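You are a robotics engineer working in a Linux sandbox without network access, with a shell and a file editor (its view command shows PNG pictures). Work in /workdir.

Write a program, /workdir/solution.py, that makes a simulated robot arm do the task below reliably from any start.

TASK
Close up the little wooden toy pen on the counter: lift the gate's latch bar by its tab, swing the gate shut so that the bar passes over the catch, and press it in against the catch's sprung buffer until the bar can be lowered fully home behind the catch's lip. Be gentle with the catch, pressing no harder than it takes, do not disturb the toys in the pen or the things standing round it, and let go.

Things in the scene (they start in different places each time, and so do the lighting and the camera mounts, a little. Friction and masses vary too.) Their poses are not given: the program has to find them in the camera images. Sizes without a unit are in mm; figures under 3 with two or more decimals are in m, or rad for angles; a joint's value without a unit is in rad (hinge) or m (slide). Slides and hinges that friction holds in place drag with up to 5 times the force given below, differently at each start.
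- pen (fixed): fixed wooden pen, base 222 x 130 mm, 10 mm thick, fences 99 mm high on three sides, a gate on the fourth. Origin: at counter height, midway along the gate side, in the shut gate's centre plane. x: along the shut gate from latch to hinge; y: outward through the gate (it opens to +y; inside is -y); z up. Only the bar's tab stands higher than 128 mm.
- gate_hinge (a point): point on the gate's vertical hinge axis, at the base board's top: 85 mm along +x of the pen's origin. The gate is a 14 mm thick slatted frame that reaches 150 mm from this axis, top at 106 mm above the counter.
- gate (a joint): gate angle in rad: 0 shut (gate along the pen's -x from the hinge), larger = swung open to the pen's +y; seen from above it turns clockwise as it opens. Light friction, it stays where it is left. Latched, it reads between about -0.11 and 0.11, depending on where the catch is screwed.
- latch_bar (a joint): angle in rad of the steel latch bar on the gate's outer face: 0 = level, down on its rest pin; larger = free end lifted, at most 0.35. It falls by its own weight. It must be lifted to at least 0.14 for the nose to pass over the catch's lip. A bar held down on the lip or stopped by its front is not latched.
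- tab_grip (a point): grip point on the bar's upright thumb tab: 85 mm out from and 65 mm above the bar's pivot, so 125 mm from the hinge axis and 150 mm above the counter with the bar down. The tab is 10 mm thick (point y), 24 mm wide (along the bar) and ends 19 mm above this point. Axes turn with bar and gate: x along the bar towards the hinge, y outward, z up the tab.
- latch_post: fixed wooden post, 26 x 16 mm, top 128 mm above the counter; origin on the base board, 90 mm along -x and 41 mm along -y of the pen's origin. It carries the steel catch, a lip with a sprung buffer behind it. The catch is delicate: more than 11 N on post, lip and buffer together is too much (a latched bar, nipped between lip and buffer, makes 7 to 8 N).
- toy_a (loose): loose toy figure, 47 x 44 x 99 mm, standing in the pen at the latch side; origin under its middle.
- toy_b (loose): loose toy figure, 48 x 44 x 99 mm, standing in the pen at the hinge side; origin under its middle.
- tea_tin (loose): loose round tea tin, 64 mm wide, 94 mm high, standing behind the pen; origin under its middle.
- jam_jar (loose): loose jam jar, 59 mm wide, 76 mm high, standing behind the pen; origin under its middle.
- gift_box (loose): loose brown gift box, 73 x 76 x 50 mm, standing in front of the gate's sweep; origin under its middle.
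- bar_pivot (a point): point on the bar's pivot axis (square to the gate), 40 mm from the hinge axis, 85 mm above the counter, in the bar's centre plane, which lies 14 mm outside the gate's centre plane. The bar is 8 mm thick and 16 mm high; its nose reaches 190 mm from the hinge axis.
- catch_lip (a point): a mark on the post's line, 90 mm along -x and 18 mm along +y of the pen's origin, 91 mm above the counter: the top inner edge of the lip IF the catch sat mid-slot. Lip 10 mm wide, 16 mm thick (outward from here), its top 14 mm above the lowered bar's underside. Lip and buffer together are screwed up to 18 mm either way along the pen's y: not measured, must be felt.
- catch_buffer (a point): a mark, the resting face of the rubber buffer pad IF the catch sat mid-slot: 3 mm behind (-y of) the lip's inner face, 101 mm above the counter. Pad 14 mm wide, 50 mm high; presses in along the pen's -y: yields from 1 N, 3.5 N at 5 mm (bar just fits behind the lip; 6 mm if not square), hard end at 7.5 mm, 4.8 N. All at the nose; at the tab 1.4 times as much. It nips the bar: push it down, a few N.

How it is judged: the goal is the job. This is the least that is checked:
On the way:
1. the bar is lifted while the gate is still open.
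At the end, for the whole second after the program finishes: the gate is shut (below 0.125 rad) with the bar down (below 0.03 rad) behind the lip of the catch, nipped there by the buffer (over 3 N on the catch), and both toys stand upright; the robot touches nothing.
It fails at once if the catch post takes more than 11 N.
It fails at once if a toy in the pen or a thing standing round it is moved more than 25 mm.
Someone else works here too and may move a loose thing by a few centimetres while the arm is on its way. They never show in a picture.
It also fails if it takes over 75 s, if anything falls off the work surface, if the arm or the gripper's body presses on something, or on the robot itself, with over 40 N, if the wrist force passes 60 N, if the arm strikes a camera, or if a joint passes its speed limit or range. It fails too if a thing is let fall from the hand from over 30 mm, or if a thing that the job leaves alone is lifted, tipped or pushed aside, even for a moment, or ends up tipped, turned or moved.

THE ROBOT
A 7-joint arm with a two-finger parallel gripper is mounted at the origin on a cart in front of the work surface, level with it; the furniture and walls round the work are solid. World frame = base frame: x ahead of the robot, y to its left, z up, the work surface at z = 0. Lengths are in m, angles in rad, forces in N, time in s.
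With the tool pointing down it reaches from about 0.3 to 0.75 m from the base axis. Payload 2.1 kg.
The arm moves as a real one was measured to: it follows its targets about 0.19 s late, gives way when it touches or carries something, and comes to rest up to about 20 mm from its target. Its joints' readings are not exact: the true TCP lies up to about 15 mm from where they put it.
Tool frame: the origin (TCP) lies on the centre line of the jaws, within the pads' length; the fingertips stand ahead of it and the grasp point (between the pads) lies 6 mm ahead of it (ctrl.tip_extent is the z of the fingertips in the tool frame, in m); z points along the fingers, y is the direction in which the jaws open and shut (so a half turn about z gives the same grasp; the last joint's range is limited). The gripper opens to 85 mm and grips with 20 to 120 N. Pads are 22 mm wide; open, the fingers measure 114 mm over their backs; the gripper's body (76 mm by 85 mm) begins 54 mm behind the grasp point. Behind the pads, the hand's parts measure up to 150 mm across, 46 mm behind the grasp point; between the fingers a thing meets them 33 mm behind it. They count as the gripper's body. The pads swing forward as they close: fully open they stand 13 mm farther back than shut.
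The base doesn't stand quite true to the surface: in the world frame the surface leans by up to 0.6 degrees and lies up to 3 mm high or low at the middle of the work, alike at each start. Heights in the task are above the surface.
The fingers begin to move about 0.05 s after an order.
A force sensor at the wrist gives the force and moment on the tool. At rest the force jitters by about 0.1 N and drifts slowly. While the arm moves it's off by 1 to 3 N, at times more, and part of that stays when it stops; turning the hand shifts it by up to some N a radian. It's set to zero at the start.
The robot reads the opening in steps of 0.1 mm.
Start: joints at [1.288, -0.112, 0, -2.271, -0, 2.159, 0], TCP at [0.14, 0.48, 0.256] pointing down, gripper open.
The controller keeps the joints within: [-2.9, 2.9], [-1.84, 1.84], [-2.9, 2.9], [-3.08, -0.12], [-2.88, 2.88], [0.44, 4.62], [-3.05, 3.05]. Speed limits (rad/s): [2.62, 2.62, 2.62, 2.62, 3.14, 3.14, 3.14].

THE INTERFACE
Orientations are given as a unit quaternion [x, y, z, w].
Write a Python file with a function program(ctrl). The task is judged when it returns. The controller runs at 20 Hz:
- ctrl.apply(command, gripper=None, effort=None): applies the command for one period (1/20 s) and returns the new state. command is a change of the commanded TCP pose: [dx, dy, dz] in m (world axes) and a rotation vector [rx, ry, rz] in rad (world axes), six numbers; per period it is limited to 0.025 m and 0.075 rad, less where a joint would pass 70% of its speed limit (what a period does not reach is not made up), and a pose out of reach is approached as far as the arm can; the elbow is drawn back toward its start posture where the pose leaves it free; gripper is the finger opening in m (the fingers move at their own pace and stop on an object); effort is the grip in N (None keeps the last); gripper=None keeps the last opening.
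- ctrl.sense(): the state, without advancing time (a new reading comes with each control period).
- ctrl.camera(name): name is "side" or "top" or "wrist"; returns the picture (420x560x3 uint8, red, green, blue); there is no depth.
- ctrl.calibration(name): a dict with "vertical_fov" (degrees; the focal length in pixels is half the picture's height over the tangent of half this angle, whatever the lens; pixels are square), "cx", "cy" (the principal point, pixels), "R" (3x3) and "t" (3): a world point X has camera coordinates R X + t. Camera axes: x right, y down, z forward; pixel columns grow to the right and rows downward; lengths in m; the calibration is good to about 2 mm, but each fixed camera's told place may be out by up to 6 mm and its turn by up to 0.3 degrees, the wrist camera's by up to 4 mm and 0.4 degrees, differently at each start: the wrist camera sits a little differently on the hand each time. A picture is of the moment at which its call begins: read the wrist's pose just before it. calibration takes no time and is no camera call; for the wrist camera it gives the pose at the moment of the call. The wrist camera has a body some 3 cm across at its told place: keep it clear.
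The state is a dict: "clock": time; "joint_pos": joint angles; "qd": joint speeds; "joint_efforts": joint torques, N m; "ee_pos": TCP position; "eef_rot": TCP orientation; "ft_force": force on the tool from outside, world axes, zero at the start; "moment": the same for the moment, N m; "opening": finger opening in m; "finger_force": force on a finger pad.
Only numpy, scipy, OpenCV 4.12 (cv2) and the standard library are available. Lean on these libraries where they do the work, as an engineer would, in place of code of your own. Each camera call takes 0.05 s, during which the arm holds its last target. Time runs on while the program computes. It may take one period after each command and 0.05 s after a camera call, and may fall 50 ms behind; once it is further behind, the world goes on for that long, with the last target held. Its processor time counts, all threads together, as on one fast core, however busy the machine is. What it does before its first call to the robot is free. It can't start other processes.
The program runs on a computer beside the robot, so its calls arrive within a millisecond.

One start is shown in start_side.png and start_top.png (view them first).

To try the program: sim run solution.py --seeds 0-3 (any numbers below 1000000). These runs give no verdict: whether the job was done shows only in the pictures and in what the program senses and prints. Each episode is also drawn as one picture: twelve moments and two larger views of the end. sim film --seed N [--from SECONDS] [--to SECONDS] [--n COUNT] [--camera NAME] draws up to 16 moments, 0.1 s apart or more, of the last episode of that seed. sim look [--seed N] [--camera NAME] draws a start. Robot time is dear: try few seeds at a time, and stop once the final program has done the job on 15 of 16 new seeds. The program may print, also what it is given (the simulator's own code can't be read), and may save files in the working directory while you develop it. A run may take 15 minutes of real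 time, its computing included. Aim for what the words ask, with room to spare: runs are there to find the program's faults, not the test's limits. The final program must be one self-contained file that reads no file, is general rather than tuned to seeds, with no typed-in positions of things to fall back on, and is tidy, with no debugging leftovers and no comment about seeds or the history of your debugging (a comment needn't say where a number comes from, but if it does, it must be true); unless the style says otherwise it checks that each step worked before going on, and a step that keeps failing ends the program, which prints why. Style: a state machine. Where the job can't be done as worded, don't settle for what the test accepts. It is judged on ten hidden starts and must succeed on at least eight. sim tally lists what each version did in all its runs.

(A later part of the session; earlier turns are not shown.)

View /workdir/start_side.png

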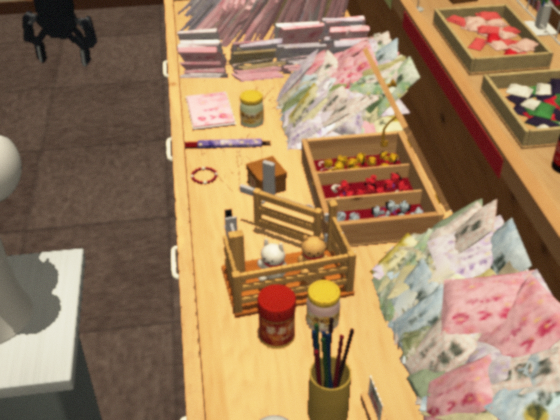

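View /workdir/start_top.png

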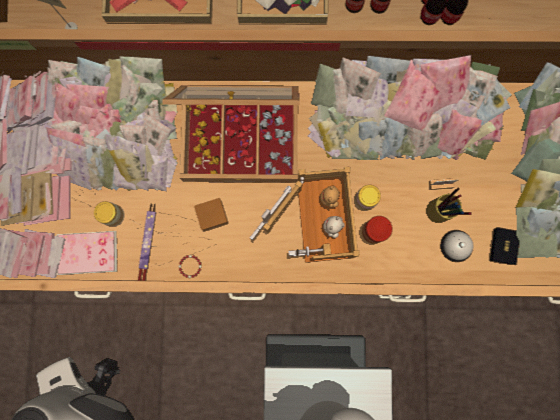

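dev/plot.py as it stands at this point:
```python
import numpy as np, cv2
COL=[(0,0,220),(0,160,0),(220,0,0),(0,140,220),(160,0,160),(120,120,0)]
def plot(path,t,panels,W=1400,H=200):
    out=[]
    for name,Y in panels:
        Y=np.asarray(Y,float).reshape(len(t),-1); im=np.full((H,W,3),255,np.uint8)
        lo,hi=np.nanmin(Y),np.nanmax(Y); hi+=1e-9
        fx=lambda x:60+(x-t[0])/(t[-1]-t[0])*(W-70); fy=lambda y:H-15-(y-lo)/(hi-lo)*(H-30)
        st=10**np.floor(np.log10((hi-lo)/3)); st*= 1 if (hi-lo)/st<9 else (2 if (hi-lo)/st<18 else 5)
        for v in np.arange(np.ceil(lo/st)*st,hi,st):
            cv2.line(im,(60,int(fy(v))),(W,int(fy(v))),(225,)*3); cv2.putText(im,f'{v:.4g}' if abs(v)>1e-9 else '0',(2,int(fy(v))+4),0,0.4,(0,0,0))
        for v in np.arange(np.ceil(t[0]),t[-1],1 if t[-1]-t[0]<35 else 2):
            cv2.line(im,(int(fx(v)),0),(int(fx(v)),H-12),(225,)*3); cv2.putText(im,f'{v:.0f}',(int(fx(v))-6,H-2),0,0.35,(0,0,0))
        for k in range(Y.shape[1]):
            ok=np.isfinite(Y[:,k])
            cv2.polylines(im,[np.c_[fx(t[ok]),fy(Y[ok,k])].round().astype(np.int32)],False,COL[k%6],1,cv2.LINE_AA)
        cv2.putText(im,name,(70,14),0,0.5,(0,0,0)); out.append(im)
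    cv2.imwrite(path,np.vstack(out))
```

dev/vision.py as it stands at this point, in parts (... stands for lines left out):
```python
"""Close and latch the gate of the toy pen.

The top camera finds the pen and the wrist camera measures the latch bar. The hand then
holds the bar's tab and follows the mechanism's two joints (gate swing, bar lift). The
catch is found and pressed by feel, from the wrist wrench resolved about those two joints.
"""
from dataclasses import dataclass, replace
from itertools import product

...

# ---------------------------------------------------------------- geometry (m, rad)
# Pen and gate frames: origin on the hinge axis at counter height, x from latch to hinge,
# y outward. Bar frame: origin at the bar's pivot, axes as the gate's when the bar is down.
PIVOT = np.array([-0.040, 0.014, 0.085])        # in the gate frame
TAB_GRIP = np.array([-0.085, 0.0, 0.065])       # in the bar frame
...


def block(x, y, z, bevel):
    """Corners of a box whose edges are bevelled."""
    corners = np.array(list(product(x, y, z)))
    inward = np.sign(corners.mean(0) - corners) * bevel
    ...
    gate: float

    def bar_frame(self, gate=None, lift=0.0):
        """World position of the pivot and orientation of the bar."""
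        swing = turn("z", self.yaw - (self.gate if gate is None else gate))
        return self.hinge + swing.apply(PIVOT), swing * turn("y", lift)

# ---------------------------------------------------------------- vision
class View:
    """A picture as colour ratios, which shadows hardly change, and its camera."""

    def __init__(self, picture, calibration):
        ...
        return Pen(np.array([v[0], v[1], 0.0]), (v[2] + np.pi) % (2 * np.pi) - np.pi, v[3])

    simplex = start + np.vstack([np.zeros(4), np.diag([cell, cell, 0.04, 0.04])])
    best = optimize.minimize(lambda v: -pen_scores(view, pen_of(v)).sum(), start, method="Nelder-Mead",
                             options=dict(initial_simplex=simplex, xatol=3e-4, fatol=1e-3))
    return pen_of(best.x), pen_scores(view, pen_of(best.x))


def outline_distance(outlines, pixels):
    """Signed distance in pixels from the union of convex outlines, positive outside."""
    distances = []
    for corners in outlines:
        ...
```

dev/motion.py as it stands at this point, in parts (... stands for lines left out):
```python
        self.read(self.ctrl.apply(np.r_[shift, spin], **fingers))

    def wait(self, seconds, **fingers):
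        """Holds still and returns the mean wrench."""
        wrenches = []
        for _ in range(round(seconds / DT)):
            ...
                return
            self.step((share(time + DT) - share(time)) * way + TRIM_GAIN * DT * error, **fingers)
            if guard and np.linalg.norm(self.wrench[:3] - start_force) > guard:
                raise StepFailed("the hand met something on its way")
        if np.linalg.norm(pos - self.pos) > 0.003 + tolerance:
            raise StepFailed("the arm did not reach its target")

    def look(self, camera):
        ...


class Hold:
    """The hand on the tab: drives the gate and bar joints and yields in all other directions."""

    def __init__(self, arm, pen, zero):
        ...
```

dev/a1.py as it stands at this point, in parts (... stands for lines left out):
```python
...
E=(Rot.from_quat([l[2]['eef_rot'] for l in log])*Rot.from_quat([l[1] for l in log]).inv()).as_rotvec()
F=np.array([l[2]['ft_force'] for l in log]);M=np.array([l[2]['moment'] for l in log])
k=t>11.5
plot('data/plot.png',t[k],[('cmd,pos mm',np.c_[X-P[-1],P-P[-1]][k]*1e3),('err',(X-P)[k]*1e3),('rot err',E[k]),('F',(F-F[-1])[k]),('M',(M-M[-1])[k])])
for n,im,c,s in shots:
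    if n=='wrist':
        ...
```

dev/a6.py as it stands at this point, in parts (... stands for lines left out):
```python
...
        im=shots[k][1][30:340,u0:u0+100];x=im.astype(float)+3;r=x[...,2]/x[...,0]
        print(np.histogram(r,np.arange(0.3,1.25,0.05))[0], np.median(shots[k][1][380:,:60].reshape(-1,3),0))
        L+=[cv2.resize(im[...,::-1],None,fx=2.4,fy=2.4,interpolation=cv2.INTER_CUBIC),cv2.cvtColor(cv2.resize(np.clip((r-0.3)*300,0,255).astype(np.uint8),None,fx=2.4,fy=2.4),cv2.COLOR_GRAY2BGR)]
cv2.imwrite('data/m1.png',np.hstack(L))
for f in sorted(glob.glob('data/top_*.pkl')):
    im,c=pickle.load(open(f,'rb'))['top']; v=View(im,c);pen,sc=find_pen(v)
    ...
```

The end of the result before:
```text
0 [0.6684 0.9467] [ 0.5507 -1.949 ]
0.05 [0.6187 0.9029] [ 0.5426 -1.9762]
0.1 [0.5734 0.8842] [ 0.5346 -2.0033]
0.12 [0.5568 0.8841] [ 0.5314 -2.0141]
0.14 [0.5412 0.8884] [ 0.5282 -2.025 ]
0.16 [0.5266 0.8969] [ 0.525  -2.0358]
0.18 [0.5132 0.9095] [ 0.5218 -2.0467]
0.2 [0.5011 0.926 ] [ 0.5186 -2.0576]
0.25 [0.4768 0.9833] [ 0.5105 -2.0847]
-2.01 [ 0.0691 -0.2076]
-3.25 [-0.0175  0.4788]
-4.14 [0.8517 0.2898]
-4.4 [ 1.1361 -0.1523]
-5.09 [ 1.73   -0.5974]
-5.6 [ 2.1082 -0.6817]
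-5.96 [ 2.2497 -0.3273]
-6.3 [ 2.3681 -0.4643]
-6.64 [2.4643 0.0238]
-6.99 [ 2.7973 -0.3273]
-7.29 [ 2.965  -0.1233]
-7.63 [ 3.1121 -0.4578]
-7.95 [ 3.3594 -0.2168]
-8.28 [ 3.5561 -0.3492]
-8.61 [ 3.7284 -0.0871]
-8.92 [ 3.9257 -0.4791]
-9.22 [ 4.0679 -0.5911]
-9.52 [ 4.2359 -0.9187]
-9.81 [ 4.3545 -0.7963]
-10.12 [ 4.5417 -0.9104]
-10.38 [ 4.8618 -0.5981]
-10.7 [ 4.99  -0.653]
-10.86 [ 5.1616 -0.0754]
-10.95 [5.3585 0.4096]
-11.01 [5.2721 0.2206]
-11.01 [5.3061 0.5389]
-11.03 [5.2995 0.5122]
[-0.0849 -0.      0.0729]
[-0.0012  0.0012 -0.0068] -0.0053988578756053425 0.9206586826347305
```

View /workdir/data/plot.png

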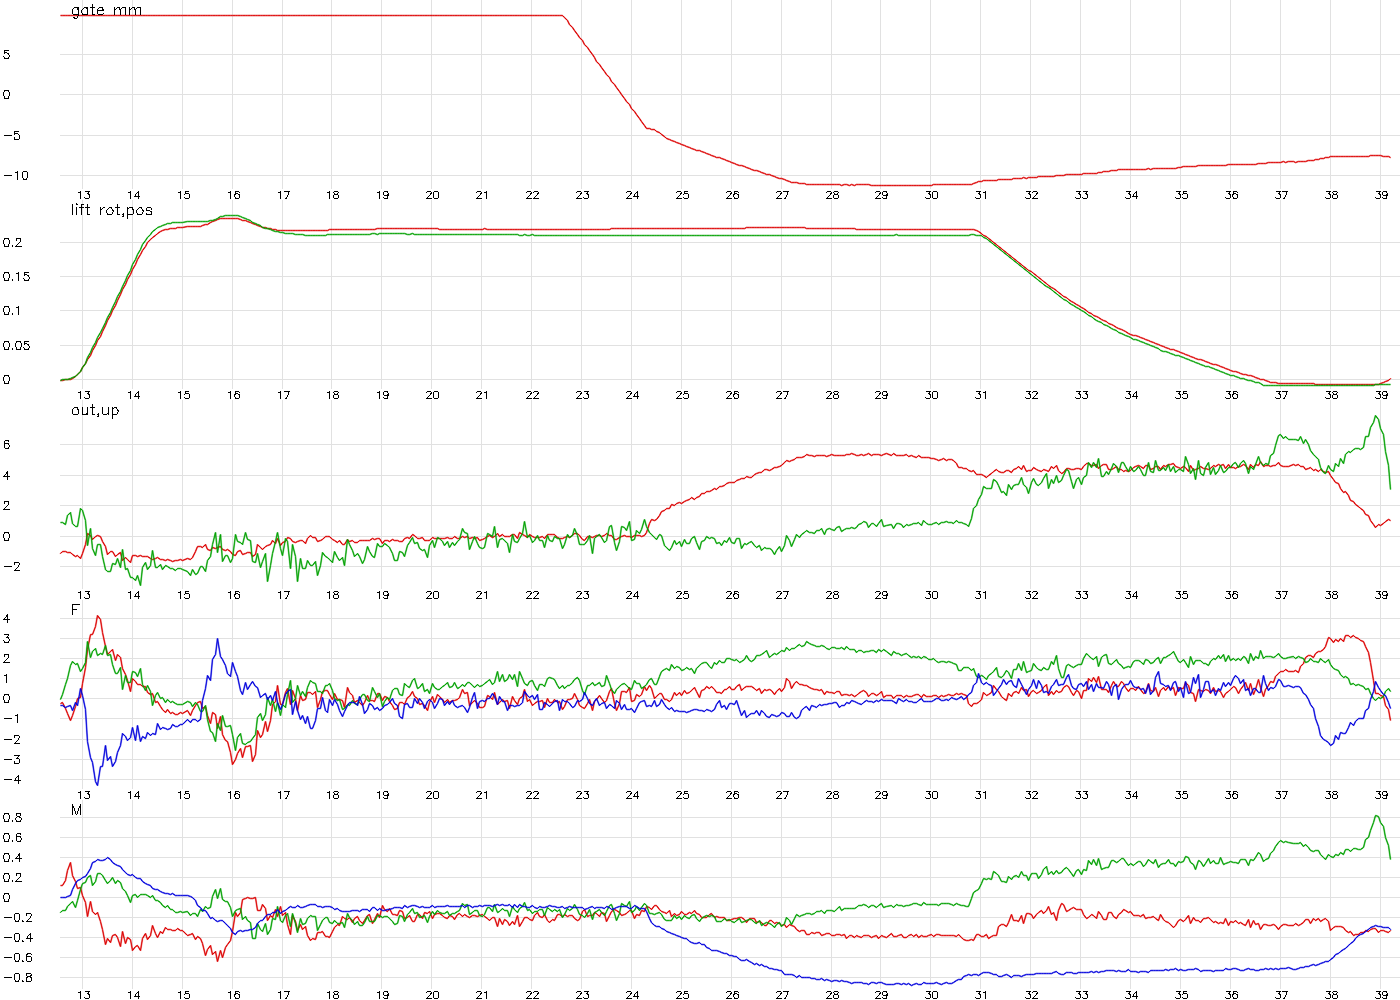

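```bash
cd /workdir; cat > solution.py <<'E'
"""Close and latch the gate of the toy pen.

The top camera finds the pen and the wrist camera measures the latch bar. The hand then
holds the bar's tab and follows the mechanism's two joints (gate swing, bar lift). The
catch is found and pressed by feel, from the wrist wrench resolved about those two joints.
Units: m, rad, N, s. Forces on the bar are given as they act at the catch.
"""
from collections import Counter
from dataclasses import dataclass, replace
from itertools import product

import cv2
import numpy as np
from scipy import ndimage, optimize
from scipy.spatial.transform import Rotation

# Pen and gate frames: origin on the hinge axis at counter height, x from latch to hinge,
# y outward. Bar frame: origin at the bar's pivot, axes as the gate's when the bar is down.
PIVOT = np.array([-0.040, 0.014, 0.085])        # in the gate frame
TAB_GRIP = np.array([-0.085, 0.0, 0.065])       # in the bar frame
TAB_THICKNESS = 0.010
CATCH_FROM_HINGE = 0.175
CATCH_FROM_PIVOT = 0.135

# TCP places relative to the tab's grip point, in the bar frame
FAR_LOOK = np.array([0.040, 0.020, 0.130])
NEAR_LOOK = np.array([0.010, 0.0, 0.060])
ON_TAB = np.array([0.0, 0.0, 0.006])

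DT = 0.05
LAG = 0.19                  # the arm follows its targets this late
TURN_SPEED = 0.9
TRIM_GAIN = 2.0             # 1/s, integral action against the arm's friction
SENSOR_FROM_TCP = np.array([0.0, 0.0, -0.15])   # moments are read about this point of the tool
GIVE = np.array([0.002] * 3 + [0.04] * 3)       # yielding speed per N and per N m
CARRY = np.array([1.0] * 3 + [0.06 ** 2] * 3)   # drive the tab by force rather than by twisting it
JAWS_CLEAR = 0.040
GRIP_FORCE = 50

LIFTED = 0.22               # bar angle for passing over the lip
LIP_ZONE = (0.075, 0.150)   # bar angles at which it could land on the lip
HOME = 0.03                 # bar angle that counts as down
NEAR_CATCH = 0.30           # gate angle that is clear of the catch wherever that is screwed
PAST_CATCH = -0.20
FIRST_PRESS, PRESS_STEP, MOST_PRESS = 4.3, 0.5, 5.8
EASED_PRESS = 1.8
MOST_DRAG = 6.5             # downward push allowed until the buffer's drag has been measured
PUSH_MARGIN = 2.0           # downward push allowed on top of that drag

TRIES = 4
TIME_LIMIT = 66.0


class StepFailed(Exception):
    pass


def turn(axis, angle):
    return Rotation.from_euler(axis, angle)


@dataclass(frozen=True)
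class Pen:
    """Where the pen stands, how far its gate is open and how far the bar is lifted."""
    hinge: np.ndarray
    yaw: float
    gate: float
    lift: float = 0.0

    def bar_frame(self):
        """World position of the pivot and orientation of the bar."""
        swing = turn("z", self.yaw - self.gate)
        return self.hinge + swing.apply(PIVOT), swing * turn("y", self.lift)

    def hand_pose(self, offset):
        """Hand pointing down the tab, jaws across it, wrist camera over the bar's nose."""
        pivot, axes = self.bar_frame()
        return pivot + axes.apply(TAB_GRIP + offset), axes * turn("x", np.pi)


# ------------------------------------------------------------------ vision
class View:
    """A picture as colour ratios, which shadows hardly change, and its camera."""

    def __init__(self, picture, calibration):
        red, green, blue = cv2.split(picture.astype(np.float32) + 3)
        wood = np.median((blue / red)[(red > 1.3 * blue) & (green > 1.1 * blue)])
        self.steel = np.clip((blue / red / wood - 1.12) / 0.32, 0, 1)
        self.board = np.clip((red / green - 1.1) / 0.6, 0, 1)
        self.R, self.t = np.asarray(calibration["R"]), np.asarray(calibration["t"])
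        self.centre = np.array([calibration["cx"], calibration["cy"]])
        self.focal = picture.shape[0] / 2 / np.tan(np.radians(calibration["vertical_fov"]) / 2)

    def project(self, points):
        local = points @ self.R.T + self.t
        return self.centre + self.focal * local[..., :2] / local[..., 2:]

    def sample(self, colour, points):
        pixels = self.project(points)
        return ndimage.map_coordinates(getattr(self, colour), [pixels[..., 1], pixels[..., 0]], order=1)


def template(height, present, absent):
    """Points and zero-sum weights for rectangles (x0, x1, y0, y1) with and without a colour."""
    points, weights = [], []
    for sign, rectangles in ((1, present), (-1, absent)):
        grid = [(x, y, height) for x0, x1, y0, y1 in rectangles
                for x in np.arange(x0, x1 + 1e-6, 0.003) for y in np.arange(y0, y1 + 1e-6, 0.003)]
        points += grid
        weights += [sign / len(grid)] * len(grid)
    return np.array(points), np.array(weights)


# Bar, catch and base board seen from above: (colour, turns with the gate, points, weights)
PEN_PARTS = [
    ("steel", True, *template(0.090, [(-0.188, -0.034, 0.0125, 0.0155)],
                              [(-0.188, -0.034, -0.004, 0.002), (-0.188, -0.145, 0.026, 0.032),
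                               (-0.105, -0.034, 0.026, 0.032), (-0.212, -0.194, 0.008, 0.020),
                               (-0.026, -0.017, 0.014, 0.020)])),
    ("steel", False, *template(0.100, [(-0.178, -0.172, -0.020, 0.015)],
                               [(-0.200, -0.191, -0.020, 0.015), (-0.159, -0.150, -0.020, 0.015)])),
    ("board", False, *template(0.010, [(-0.160, -0.020, -0.015, 0.009), (-0.160, 0.0, -0.090, -0.078)],
                               [(-0.190, -0.040, 0.015, 0.039), (-0.222, -0.204, -0.100, 0.010)])),
]


def part_scores(view, pen):
    scores = []
    for colour, on_gate, points, weights in PEN_PARTS:
        placed = pen.hinge + turn("z", pen.yaw - pen.gate * on_gate).apply(points)
        scores.append(weights @ view.sample(colour, placed))
    return np.array(scores)


def search_pen(view):
    """Best match of bar, catch and base board together, anywhere in front of the robot."""
    cell, half, turns = 0.003, 84, 72
    xs, ys = np.arange(0.15, 0.90, cell), np.arange(-0.55, 0.55, cell)
    headings = np.arange(turns) * 2 * np.pi / turns
    bar, fixed = np.zeros((2, turns, len(xs), len(ys)), np.float32)
    for colour, on_gate, points, weights in PEN_PARTS:
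        plane = np.stack(np.meshgrid(xs, ys, points[0, 2], indexing="ij"), -1)[:, :, 0]
        plan = view.sample(colour, plane)
        for response, heading in zip(bar if on_gate else fixed, headings):
            cells = np.rint(turn("z", heading).apply(points)[:, :2] / cell).astype(int) + half
            kernel = np.zeros((2 * half + 1,) * 2, np.float32)
            np.add.at(kernel, tuple(cells.T), weights)
            response += cv2.filter2D(plan, -1, kernel, borderType=cv2.BORDER_CONSTANT)
    openings = np.arange(turns // 4 + 2)
    total = fixed + np.array([bar[k - openings].max(0) for k in range(turns)])
    k, i, j = np.unravel_index(total.argmax(), total.shape)
    start = np.array([xs[i], ys[j], headings[k], headings[bar[k - openings, i, j].argmax()]])

    def pen_of(v):
        return Pen(np.array([v[0], v[1], 0.0]), v[2], v[3])

    simplex = start + np.vstack([np.zeros(4), np.diag([cell, cell, 0.04, 0.04])])
    best = optimize.minimize(lambda v: -part_scores(view, pen_of(v)).sum(), start, method="Nelder-Mead",
                             options=dict(initial_simplex=simplex, xatol=3e-4, fatol=1e-3))
    return pen_of(best.x)


def block(x, y, z, bevel):
    """Corners of a box whose edges are bevelled."""
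    corners = np.array(list(product(x, y, z)))
    inward = np.sign(corners.mean(0) - corners) * bevel
    return np.vstack([corners + inward * (1 - axis) for axis in np.eye(3)])


BAR_BLOCKS = [block((-0.150, 0.010), (-0.004, 0.004), (-0.008, 0.008), 0.001),     # bar
              block((-0.097, -0.073), (-0.005, 0.005), (0.0, 0.084), 0.003),       # tab
              block((-0.008, 0.008), (0.0, 0.007), (-0.008, 0.008), 0.002)]        # pivot's head


def bar_outlines(view, pen):
    pivot, axes = pen.bar_frame()
    corners = [view.project(pivot + axes.apply(part)) for part in BAR_BLOCKS]
    return [c[cv2.convexHull(c.astype(np.float32), returnPoints=False)[:, 0]] for c in corners]


def outline_distance(outlines, pixels):
    """Signed distance in pixels from the union of convex outlines, positive outside."""
    distances = []
    for corners in outlines:
        sides = np.roll(corners, -1, 0) - corners
        normals = sides[:, ::-1] * [1, -1] / np.linalg.norm(sides, axis=1, keepdims=True)
        distances.append((pixels @ normals.T - (corners * normals).sum(1)).max(1))
    return np.min(distances, 0)


def silhouette(view, pen):
    mask = np.zeros(view.steel.shape, np.uint8)
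    for corners in bar_outlines(view, pen):
        cv2.fillConvexPoly(mask, np.rint(corners).astype(np.int32), 1)
    return mask


def border_pixels(mask):
    contours, _ = cv2.findContours(mask.astype(np.uint8), cv2.RETR_LIST, cv2.CHAIN_APPROX_NONE)
    return np.vstack([np.empty((0, 2))] + [c[:, 0] for c in contours])


def centre_on_bar(view, pen, reach):
    """Slide the pen, by up to `reach` pixels, until its bar lies on the best matching steel."""
    mask = silhouette(view, pen)
    rim = cv2.dilate(mask, np.ones((21, 21), np.uint8)) - mask
    pattern = (mask / max(mask.sum(), 1) - rim / max(rim.sum(), 1)).astype(np.float32)
    padded = cv2.copyMakeBorder(view.steel, *[reach] * 4, cv2.BORDER_CONSTANT)
    shift = np.array(cv2.minMaxLoc(cv2.matchTemplate(padded, pattern, cv2.TM_CCORR))[3]) - reach
    pivot, axes = pen.bar_frame()
    middle = pivot + axes.apply([TAB_GRIP[0], 0, 0])
    wanted = view.project(middle) + shift
    step = optimize.least_squares(lambda d: view.project(middle + [*d, 0]) - wanted, [0, 0]).x
    return replace(pen, hinge=pen.hinge + [*step, 0])


def fit_bar(view, pen, reach, free_lift=False):
    """Fit hinge position, gate angle and, if asked, the lift to the bar's outline."""
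    pen = centre_on_bar(view, pen, reach)
    fine = cv2.resize(cv2.GaussianBlur(view.steel, (0, 0), 0.7), None, fx=2, fy=2)
    edges = border_pixels(fine > 0.5)[::2] / 2 - 0.25

    def moved(v):
        return replace(pen, hinge=pen.hinge + v[:3], gate=pen.gate + v[3], lift=pen.lift + v[4] * free_lift)

    def residuals(v, pixels):
        return np.r_[outline_distance(bar_outlines(view, moved(v)), pixels), v[2] / 0.005, v[4] / 0.1]

    def near(v, band):
        return edges[np.abs(outline_distance(bar_outlines(view, moved(v)), edges)) < band]

    v = np.zeros(5)
    for band in (12, 6, 3):
        v = optimize.least_squares(residuals, v, args=(near(v, band),), loss="cauchy", f_scale=band / 3,
                                   x_scale=[1e-3, 1e-3, 1e-3, 1e-2, 1e-2], max_nfev=20).x
    seen = len(near(v, 2.5)) / max(len(border_pixels(silhouette(view, moved(v)))), 1)
    if seen < 0.6 or abs(moved(v).hinge[2]) > 0.03:
        raise StepFailed(f"the wrist picture does not match the latch bar ({seen:.0%} of its outline seen)")
    return moved(v)


# ------------------------------------------------------------------ motion
class Arm:
    """Free moves of the hand, trimmed until it is where it should be."""

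    def __init__(self, ctrl):
        self.ctrl = ctrl
        self.read(ctrl.sense())

    def read(self, state):
        self.clock, self.opening = state["clock"], state["opening"]
        self.finger_force = state["finger_force"]
        self.pos, self.rot = np.array(state["ee_pos"]), Rotation.from_quat(state["eef_rot"])
        self.wrench = np.r_[state["ft_force"], state["moment"]]

    def step(self, twist=(0.0,) * 6, **fingers):
        self.read(self.ctrl.apply(np.array(twist), **fingers))

    def wait(self, seconds):
        """Holds still and returns the mean wrench."""
        wrenches = []
        for _ in range(round(seconds / DT)):
            self.step()
            wrenches.append(self.wrench)
        return np.mean(wrenches, 0)

    def set_jaws(self, opening, seconds):
        for width in np.linspace(self.opening, opening, round(seconds / DT)):
            self.step(gripper=width, effort=GRIP_FORCE)
        self.wait(0.3)

    def error(self, pos, rot):
        return np.r_[pos - self.pos, (rot * self.rot.inv()).as_rotvec()]

    def move(self, pos, rot, speed=0.25, tolerance=0.004, guard=10.0, **fingers):
        """Straight move; fails if the force changes by more than `guard` on the way."""
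        start_pos, start_rot, start_force = self.pos, self.rot, self.wrench[:3]
        way = self.error(pos, rot)
        duration = 1.5 * max(0.3, np.linalg.norm(way[:3]) / speed, np.linalg.norm(way[3:]) / TURN_SPEED)

        def share(time):
            u = np.clip(time / duration, 0, 1)
            return u * u * (3 - 2 * u)

        for time in np.arange(0, duration + 2.0, DT):
            due = share(time - LAG) * way
            error = self.error(start_pos + due[:3], Rotation.from_rotvec(due[3:]) * start_rot)
            if time > duration + LAG and np.linalg.norm(error * [1, 1, 1, 0.2, 0.2, 0.2]) < tolerance:
                return
            self.step((share(time + DT) - share(time)) * way + TRIM_GAIN * DT * error, **fingers)
            if np.linalg.norm(self.wrench[:3] - start_force) > guard:
                raise StepFailed("the hand met something on its way")
        if np.linalg.norm(pos - self.pos) > tolerance + 0.003:
            raise StepFailed("the arm did not reach its target")

    def look(self, camera):
        self.wait(0.2)
        calibration = self.ctrl.calibration(camera)
        return View(self.ctrl.camera(camera), calibration)


class Hold:
    """The hand on the tab: drives the gate and bar joints and yields in all other directions."""

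    def __init__(self, arm, pen, zero):
        self.arm, self.zero = arm, zero
        pivot, axes = pen.bar_frame()
        grip = axes.inv().apply(arm.pos - pivot)
        self.pen = replace(pen, hinge=pen.hinge + axes.apply([0, grip[1], 0]))   # the jaws centre the tab
        self.grip, self.grip_rot = grip * [1, 0, 1], axes.inv() * arm.rot
        self.tare = np.zeros(2)
        self.sense()

    def sense(self):
        """Joint angles from the hand's pose, joint loads from its wrench."""
        arm, pen = self.arm, self.pen
        self.lift = -np.arcsin((arm.rot * self.grip_rot.inv()).apply([1, 0, 0])[2])
        in_gate = PIVOT + turn("y", self.lift).apply(self.grip)
        in_pen = turn("z", -pen.yaw).apply(arm.pos - pen.hinge)
        self.gate = np.angle(complex(*in_gate[:2]) / complex(*in_pen[:2]))
        self.pen = replace(pen, gate=self.gate, lift=self.lift)
        pivot, axes = self.pen.bar_frame()
        joints = ((np.array([0.0, 0.0, -1.0]), pen.hinge), (axes.apply([0, 1, 0]), pivot))
        self.jacobian = np.array([np.r_[np.cross(axis, arm.pos - point), axis] for axis, point in joints]).T
        force, moment = np.split(arm.wrench - self.zero, 2)
        self.wrench = np.r_[force, moment + np.cross(arm.rot.apply(SENSOR_FROM_TCP), force)]
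        self.load = self.wrench @ self.jacobian / [CATCH_FROM_HINGE, CATCH_FROM_PIVOT]
        self.outward, self.upward = self.load - self.tare

    def drive(self, gate_rate, lift_rate):
        J = self.jacobian
        useful = CARRY * (J @ np.linalg.solve(J.T * CARRY @ J, J.T @ self.wrench))
        self.arm.step((J @ [gate_rate, lift_rate] + GIVE * (self.wrench - useful)) * DT)
        self.sense()

    def rate_to_lift(self, angle, speed=0.15):
        return np.clip(2.0 * (angle - self.lift), -speed, speed)

    def rate_to_press(self, force):
        return np.clip(0.025 * (self.outward - force), -0.025, 0.025)

    def rate_to_push_down(self, force, speed):
        return np.clip(0.025 * (self.upward - force), -speed, speed)

    def has_tab(self):
        return abs(self.arm.opening - TAB_THICKNESS) < 0.004 and self.arm.finger_force > 10


# ------------------------------------------------------------------ the job
class Latching:
    """State machine: each state does a step, checks it and returns the next state's name."""

    AFTER_FAILURE = {"find_pen": "find_pen", "measure_bar": "measure_bar", "grasp": "start_over",
                     "lift": "start_over", "swing": "start_over", "feel": "lift", "press": "lift",
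                     "lower": "press_harder", "press_harder": "lift", "ease": "lift",
                     "release": "release", "verify": "measure_bar", "start_over": "start_over"}

    def __init__(self, ctrl):
        self.arm = Arm(ctrl)
        self.pen = self.hold = None
        self.press_force = FIRST_PRESS
        self.touch_gate = self.push = None

    def run(self):
        state, failures = "find_pen", Counter()
        while state != "done":
            try:
                state = getattr(self, state)()
            except StepFailed as reason:
                failures[state] += 1
                print(f"{self.arm.clock:.1f} s: {state} failed: {reason}")
                if failures[state] >= TRIES or self.arm.clock > TIME_LIMIT:
                    print(f"Giving up at {state}: {reason}")
                    self.put_down()
                    return
                state = self.AFTER_FAILURE[state]
        print(f"Gate latched at {self.arm.clock:.1f} s")

    def holding(self, seconds, complaint):
        """Control periods for a step with the tab in hand; fails if they run out."""
        for _ in range(round(seconds / DT)):
            if not self.hold.has_tab():
                raise StepFailed("the tab is not between the fingers")
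            if np.linalg.norm(self.hold.wrench[:3]) > 25:
                raise StepFailed("the hand is jammed")
            if self.arm.clock > TIME_LIMIT:
                raise StepFailed("out of time")
            yield self.hold
        raise StepFailed(complaint)

    def put_down(self):
        """Unload the catch, rest the bar on whatever is under it and open the fingers."""
        hold = self.hold
        if hold is None:
            return
        for _ in range(round(3.0 / DT)):
            if hold.has_tab():
                down = hold.rate_to_push_down(4.0, 0.1) if hold.lift > 0.01 else 0.0
                hold.drive(max(hold.rate_to_press(1.0), 0.0), down)
        self.open_hand()

    def open_hand(self):
        self.arm.set_jaws(JAWS_CLEAR, 1.0)
        if self.hold is not None:
            self.pen, self.hold = replace(self.hold.pen, lift=0.0), None

    def rise(self):
        self.arm.move(*self.pen.hand_pose(NEAR_LOOK), speed=0.06, guard=15.0)

    # ---- states
    def find_pen(self):
        view = self.arm.look("top")
        self.pen = search_pen(view)
        scores = part_scores(view, self.pen)
        if np.any(scores < [0.5, 0.25, 0.15]):
            raise StepFailed(f"no pen in the top picture (bar, catch, board match {scores.round(2)})")
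        return "measure_bar"

    def measure_bar(self):
        maybe_on_lip = self.pen.gate < NEAR_CATCH
        for offset, reach in ((FAR_LOOK, 80), (NEAR_LOOK, 30)):
            self.arm.move(*self.pen.hand_pose(offset), gripper=0.085)
            self.pen = fit_bar(self.arm.look("wrist"), self.pen, reach, free_lift=maybe_on_lip)
        return "grasp"

    def grasp(self):
        self.arm.move(*self.pen.hand_pose(ON_TAB), speed=0.06, tolerance=0.0015, guard=6.0, gripper=JAWS_CLEAR)
        zero = self.arm.wait(0.3)
        self.arm.set_jaws(0.0, 1.0)
        self.hold = Hold(self.arm, self.pen, zero)
        if not self.hold.has_tab():
            raise StepFailed(f"the fingers closed to {self.arm.opening * 1000:.1f} mm")
        return "lift"

    def lift(self):
        gate = self.hold.gate
        for hold in self.holding(5.0, "the bar does not come up"):
            hold.drive(np.clip(gate - hold.gate, -0.05, 0.05), hold.rate_to_lift(LIFTED))
            if abs(hold.lift - LIFTED) < 0.01:
                return "swing"

    def swing(self):
        """Bring the gate, bar lifted, to just short of where the catch could be."""
        rate = 0.0
        for hold in self.holding(8.0, "the gate does not swing"):
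            way = NEAR_CATCH - hold.gate
            if abs(way) < 0.02:
                return "feel"
            rate = min(rate + 0.02, 0.3, 0.04 + 1.2 * abs(way))
            hold.drive(np.sign(way) * rate, hold.rate_to_lift(LIFTED))

    def feel(self):
        """Creep shut until the buffer pushes back; the load just before that is the tare."""
        loads = []
        for hold in self.holding(13.0, "the gate does not reach the catch"):
            hold.drive(-0.05, hold.rate_to_lift(LIFTED))
            loads.append(hold.load)
            if hold.gate < PAST_CATCH:
                raise StepFailed("no buffer was felt")
            if len(loads) > 24:
                free = np.median(loads[-36:-12], 0)
                if np.mean(loads[-3:], 0)[0] - free[0] > 1.3:
                    hold.tare, self.touch_gate = free, hold.gate
                    self.press_force = FIRST_PRESS
                    return "press"

    def press(self):
        forces = []
        for hold in self.holding(8.0, "the pressing force is not reached"):
            hold.drive(hold.rate_to_press(self.press_force), hold.rate_to_lift(LIFTED, 0.06))
            forces.append(hold.outward)
            if len(forces) > 6 and np.mean(forces[-6:]) > self.press_force - 0.2 and hold.lift > LIFTED - 0.02:
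                depth = (self.touch_gate - hold.gate) * CATCH_FROM_HINGE
                if depth < 0.0025:
                    raise StepFailed(f"what the bar met yields only {depth * 1000:.1f} mm: not the buffer")
                return "lower"

    def lower(self):
        """Slide the bar down the pressed buffer, pushing little harder than the buffer drags."""
        lifts, pushes = [], []
        for hold in self.holding(12.0, "the bar does not go down"):
            lifts.append(hold.lift)
            pushes.append(hold.upward)
            drags = [push for lift, push in zip(lifts, pushes)
                     if hold.lift + 0.01 < lift < min(hold.lift + 0.05, lifts[0] - 0.02)]
            self.push = np.median(drags) + PUSH_MARGIN if len(drags) > 4 else MOST_DRAG
            speed = 0.025 if LIP_ZONE[0] < hold.lift < LIP_ZONE[1] else 0.05
            hold.drive(hold.rate_to_press(self.press_force), hold.rate_to_push_down(self.push, speed))
            if len(lifts) > 8 and lifts[-8] - hold.lift < 0.003 and np.mean(pushes[-4:]) > self.push - 0.6:
                if hold.lift > HOME:
                    raise StepFailed(f"the bar is held up at {hold.lift:.3f} rad")
                return "ease"

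    def press_harder(self):
        if self.press_force + PRESS_STEP > MOST_PRESS + 1e-6:
            raise StepFailed("pressing harder could harm the catch")
        self.press_force += PRESS_STEP
        return "press"

    def ease(self):
        """Hand the buffer's push over to the lip; the gate must not follow the hand out."""
        pressed_gate, forces = self.hold.gate, []
        for hold in self.holding(5.0, "the pressing force does not ease"):
            hold.drive(hold.rate_to_press(EASED_PRESS), hold.rate_to_push_down(self.push - 1.0, 0.01))
            forces.append(hold.outward)
            if np.mean(forces[-3:]) < EASED_PRESS + 0.4:
                if (hold.gate - pressed_gate) * CATCH_FROM_HINGE > 0.004 or hold.lift > HOME:
                    raise StepFailed("the lip does not hold the bar")
                return "release"

    def release(self):
        self.open_hand()
        if self.arm.opening < JAWS_CLEAR - 0.005:
            raise StepFailed("the fingers did not open")
        self.rise()
        return "verify"

    def verify(self):
        seen = fit_bar(self.arm.look("wrist"), self.pen, 30, free_lift=True)
        if seen.lift > LIP_ZONE[0] or seen.gate > self.pen.gate + 0.08:
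            self.pen = seen
            raise StepFailed(f"let go, the bar stands at {seen.lift:.3f} rad and the gate at {seen.gate:.3f} rad")
        return "done"

    def start_over(self):
        self.put_down()
        self.open_hand()
        self.rise()
        return "measure_bar"


def program(ctrl):
    Latching(ctrl).run()
E
cat > dev/wrap.py <<'E'


import pickle as _pk
_prog=program; _L=[]; _P=[]; _S=['']; _EV=[]
_d=Hold.drive
def _drive(h,a,b):
    _d(h,a,b); _L.append(dict(t=h.arm.clock,st=_S[0],gate=h.gate,lift=h.lift,out=h.outward,up=h.upward,load=h.load,w=h.wrench,pos=h.arm.pos,op=h.arm.opening,hinge=h.pen.hinge,grip=h.grip))
Hold.drive=_drive
_fb=fit_bar
def fit_bar(*a,**k):
    p=_fb(*a,**k); print('  fit',np.round(p.hinge,4),round(p.gate,3),round(p.lift,3), 'freelift',round(_fb(a[0],p,5,True).lift,3) if False else ''); return p
def _w(n):
    f=getattr(Latching,n)
    def g(s):
        _S[0]=n; _EV.append((n,round(s.arm.clock,1)))
        try: return f(s)
        finally:
            if n in('grasp','press','lower','release'): _P.append(s.arm.ctrl.camera('wrist'))
            if n in('feel','press','lower','ease') and s.hold: h=s.hold;print(f'  {n}: t {s.arm.clock:.1f} gate {h.gate:.3f} ({h.gate*175:.1f}mm) lift {h.lift:.3f} out {h.outward:.1f} up {h.upward:.1f} tare {h.tare.round(1)}')
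    setattr(Latching,n,g)
for _n in Latching.AFTER_FAILURE: _w(_n)
def program(ctrl):
    tag=int(abs(ctrl.calibration('top')['t'][0])*1e7)
    try: _prog(ctrl)
    finally:
        print('tag',tag,'max out %.1f up %.1f'%tuple(max([l[k] for l in _L if l['st'] in('press','lower','ease')] or [0]) for k in('out','up')))
        _pk.dump((_L,_P,_EV),open(f'/workdir/data/run_{tag}.pkl','wb'))
E
cat > dev/a9.py <<'E'
import pickle,sys,glob,os,numpy as np,cv2
from plot import plot
fs=sorted(glob.glob('data/run_*.pkl'),key=os.path.getmtime)[-int(sys.argv[1]):];ims=[];pics=[]
for f in fs:
    L,P,EV=pickle.load(open(f,'rb'));A=lambda k:np.array([l[k] for l in L]);t=A('t')
    d=A('pos')-A('hinge');g=A('grip');r=np.sqrt(np.hypot(d[:,0],d[:,1])**2-0.014**2)-0.04;z=d[:,2]-0.085
    lp=np.arctan2(z,r)-np.arctan2(g[:,2],-g[:,0]);tare=L[-1]['load']-[L[-1]['out'],L[-1]['up']]
    plot('data/tmp.png',t,[(f+' gate mm',np.clip(A('gate'),-1,A('gate').min()+0.06)*175),('lift rot,pos,radial*10',np.c_[A('lift'),lp,(np.hypot(r,z)-np.hypot(g[:,0],g[:,2]))*10]),('out,up',A('load')-tare),('F',A('w')[:,:3])],W=900,H=150)
    ims.append(cv2.imread('data/tmp.png'));pics.append(np.hstack([p[:,130:430,::-1] for p in ([P[0]]+P[-2:]+P*3)[:3]]))
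if len(ims)%2: ims.append(ims[0]*0);pics.append(pics[0]*0)
G=lambda X:np.vstack([np.hstack(X[i:i+2]) for i in range(0,len(X),2)])
cv2.imwrite('data/plot.png',G(ims));cv2.imwrite('data/m1.png',G(pics))
E
cat solution.py dev/wrap.py > dev/t.py; sim run dev/t.py --seeds 1-4; python3 dev/a9.py 4
```

View /workdir/data/plot.png

View /workdir/data/m1.png

```text
seed 1: ran (34.59 s, 0.94 s of it while the program computed)
  peaks (forces smoothed over 0.04 s; joint_speed as a share of its limit): {'wrist_N': 8.47, 'joint_speed': 0.21}
  printed:
      fit [0.6167 0.1258 0.0037] 0.854 0.0 freelift 
      fit [0.6179 0.1278 0.0069] 0.844 0.0 freelift 
      feel: t 20.1 gate 0.074 (13.0mm) lift 0.220 out 2.2 up -0.3 tare [0.6 0. ]
      press: t 21.7 gate 0.049 (8.6mm) lift 0.221 out 4.3 up 0.3 tare [0.6 0. ]
      lower: t 28.5 gate 0.047 (8.1mm) lift 0.001 out 4.2 up 6.9 tare [0.6 0. ]
      ease: t 29.8 gate 0.053 (9.3mm) lift 0.003 out 2.0 up 5.9 tare [0.6 0. ]
      fit [0.6187 0.1296 0.0068] 0.007 -0.012 freelift 
    Gate latched at 33.2 s
    tag 1156961 max out 5.0 up 7.2
seed 2: ran (33.99 s, 1.04 s of it while the program computed)
  peaks (forces smoothed over 0.04 s; joint_speed as a share of its limit): {'wrist_N': 7.62, 'joint_speed': 0.21}
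  printed:
      fit [ 0.6104 -0.006   0.0076] 0.613 0.0 freelift 
      fit [ 0.6119 -0.0053  0.0047] 0.607 0.0 freelift 
      feel: t 18.8 gate 0.108 (18.9mm) lift 0.220 out 2.5 up -1.1 tare [ 1.1 -0.8]
      press: t 20.6 gate 0.083 (14.5mm) lift 0.220 out 4.3 up -0.4 tare [ 1.1 -0.8]
      lower: t 27.9 gate 0.087 (15.2mm) lift -0.008 out 4.4 up 6.2 tare [ 1.1 -0.8]
      ease: t 29.3 gate 0.092 (16.2mm) lift -0.007 out 2.1 up 6.2 tare [ 1.1 -0.8]
      fit [ 0.6116 -0.0027  0.0049] 0.065 -0.018 freelift 
    Gate latched at 32.6 s
    tag 1272687 max out 5.3 up 6.9
seed 3: ran (36.27 s, 0.97 s of it while the program computed)
  peaks (forces smoothed over 0.04 s; joint_speed as a share of its limit): {'wrist_N': 7.18, 'joint_speed': 0.21}
  printed:
      fit [0.6034 0.0019 0.0081] 0.784 0.0 freelift 
      fit [0.605  0.0031 0.0074] 0.779 0.0 freelift 
      feel: t 21.4 gate -0.020 (-3.4mm) lift 0.221 out 2.5 up -1.2 tare [ 1.  -1.2]
      press: t 23.0 gate -0.046 (-8.0mm) lift 0.222 out 4.2 up 0.9 tare [ 1.  -1.2]
      lower: t 30.0 gate -0.037 (-6.5mm) lift -0.000 out 4.2 up 8.1 tare [ 1.  -1.2]
      ease: t 31.6 gate -0.032 (-5.6mm) lift 0.004 out 1.9 up 5.8 tare [ 1.  -1.2]
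      fit [0.6038 0.0042 0.0069] -0.06 -0.01 freelift 
    Gate latched at 34.9 s
    tag 1175373 max out 4.9 up 8.5
seed 4: ran (37.21 s, 1.06 s of it while the program computed)
  peaks (forces smoothed over 0.04 s; joint_speed as a share of its limit): {'wrist_N': 6.89, 'joint_speed': 0.2}
  printed:
      fit [ 6.125e-01  4.000e-04 -5.700e-03] 0.844 0.0 freelift 
      fit [0.6129 0.004  0.0027] 0.837 0.0 freelift 
      feel: t 22.1 gate 0.017 (3.0mm) lift 0.222 out 2.0 up -3.3 tare [ 0.3 -3.3]
      press: t 24.0 gate -0.012 (-2.0mm) lift 0.221 out 4.2 up 1.3 tare [ 0.3 -3.3]
      lower: t 30.7 gate -0.003 (-0.4mm) lift -0.001 out 4.5 up 6.3 tare [ 0.3 -3.3]
      ease: t 32.6 gate 0.008 (1.3mm) lift -0.000 out 1.7 up 5.0 tare [ 0.3 -3.3]
      fit [0.611  0.0047 0.0021] -0.02 -0.014 freelift 
    Gate latched at 35.9 s
    tag 1189589 max out 5.1 up 6.9
seed 1 drawn, picture: /workdir/pics/film_21_1.png
seed 2 drawn, picture: /workdir/pics/film_21_2.png
seed 3 drawn, picture: /workdir/pics/film_21_3.png
seed 4 drawn, picture: /workdir/pics/film_21_4.png
4 run
```

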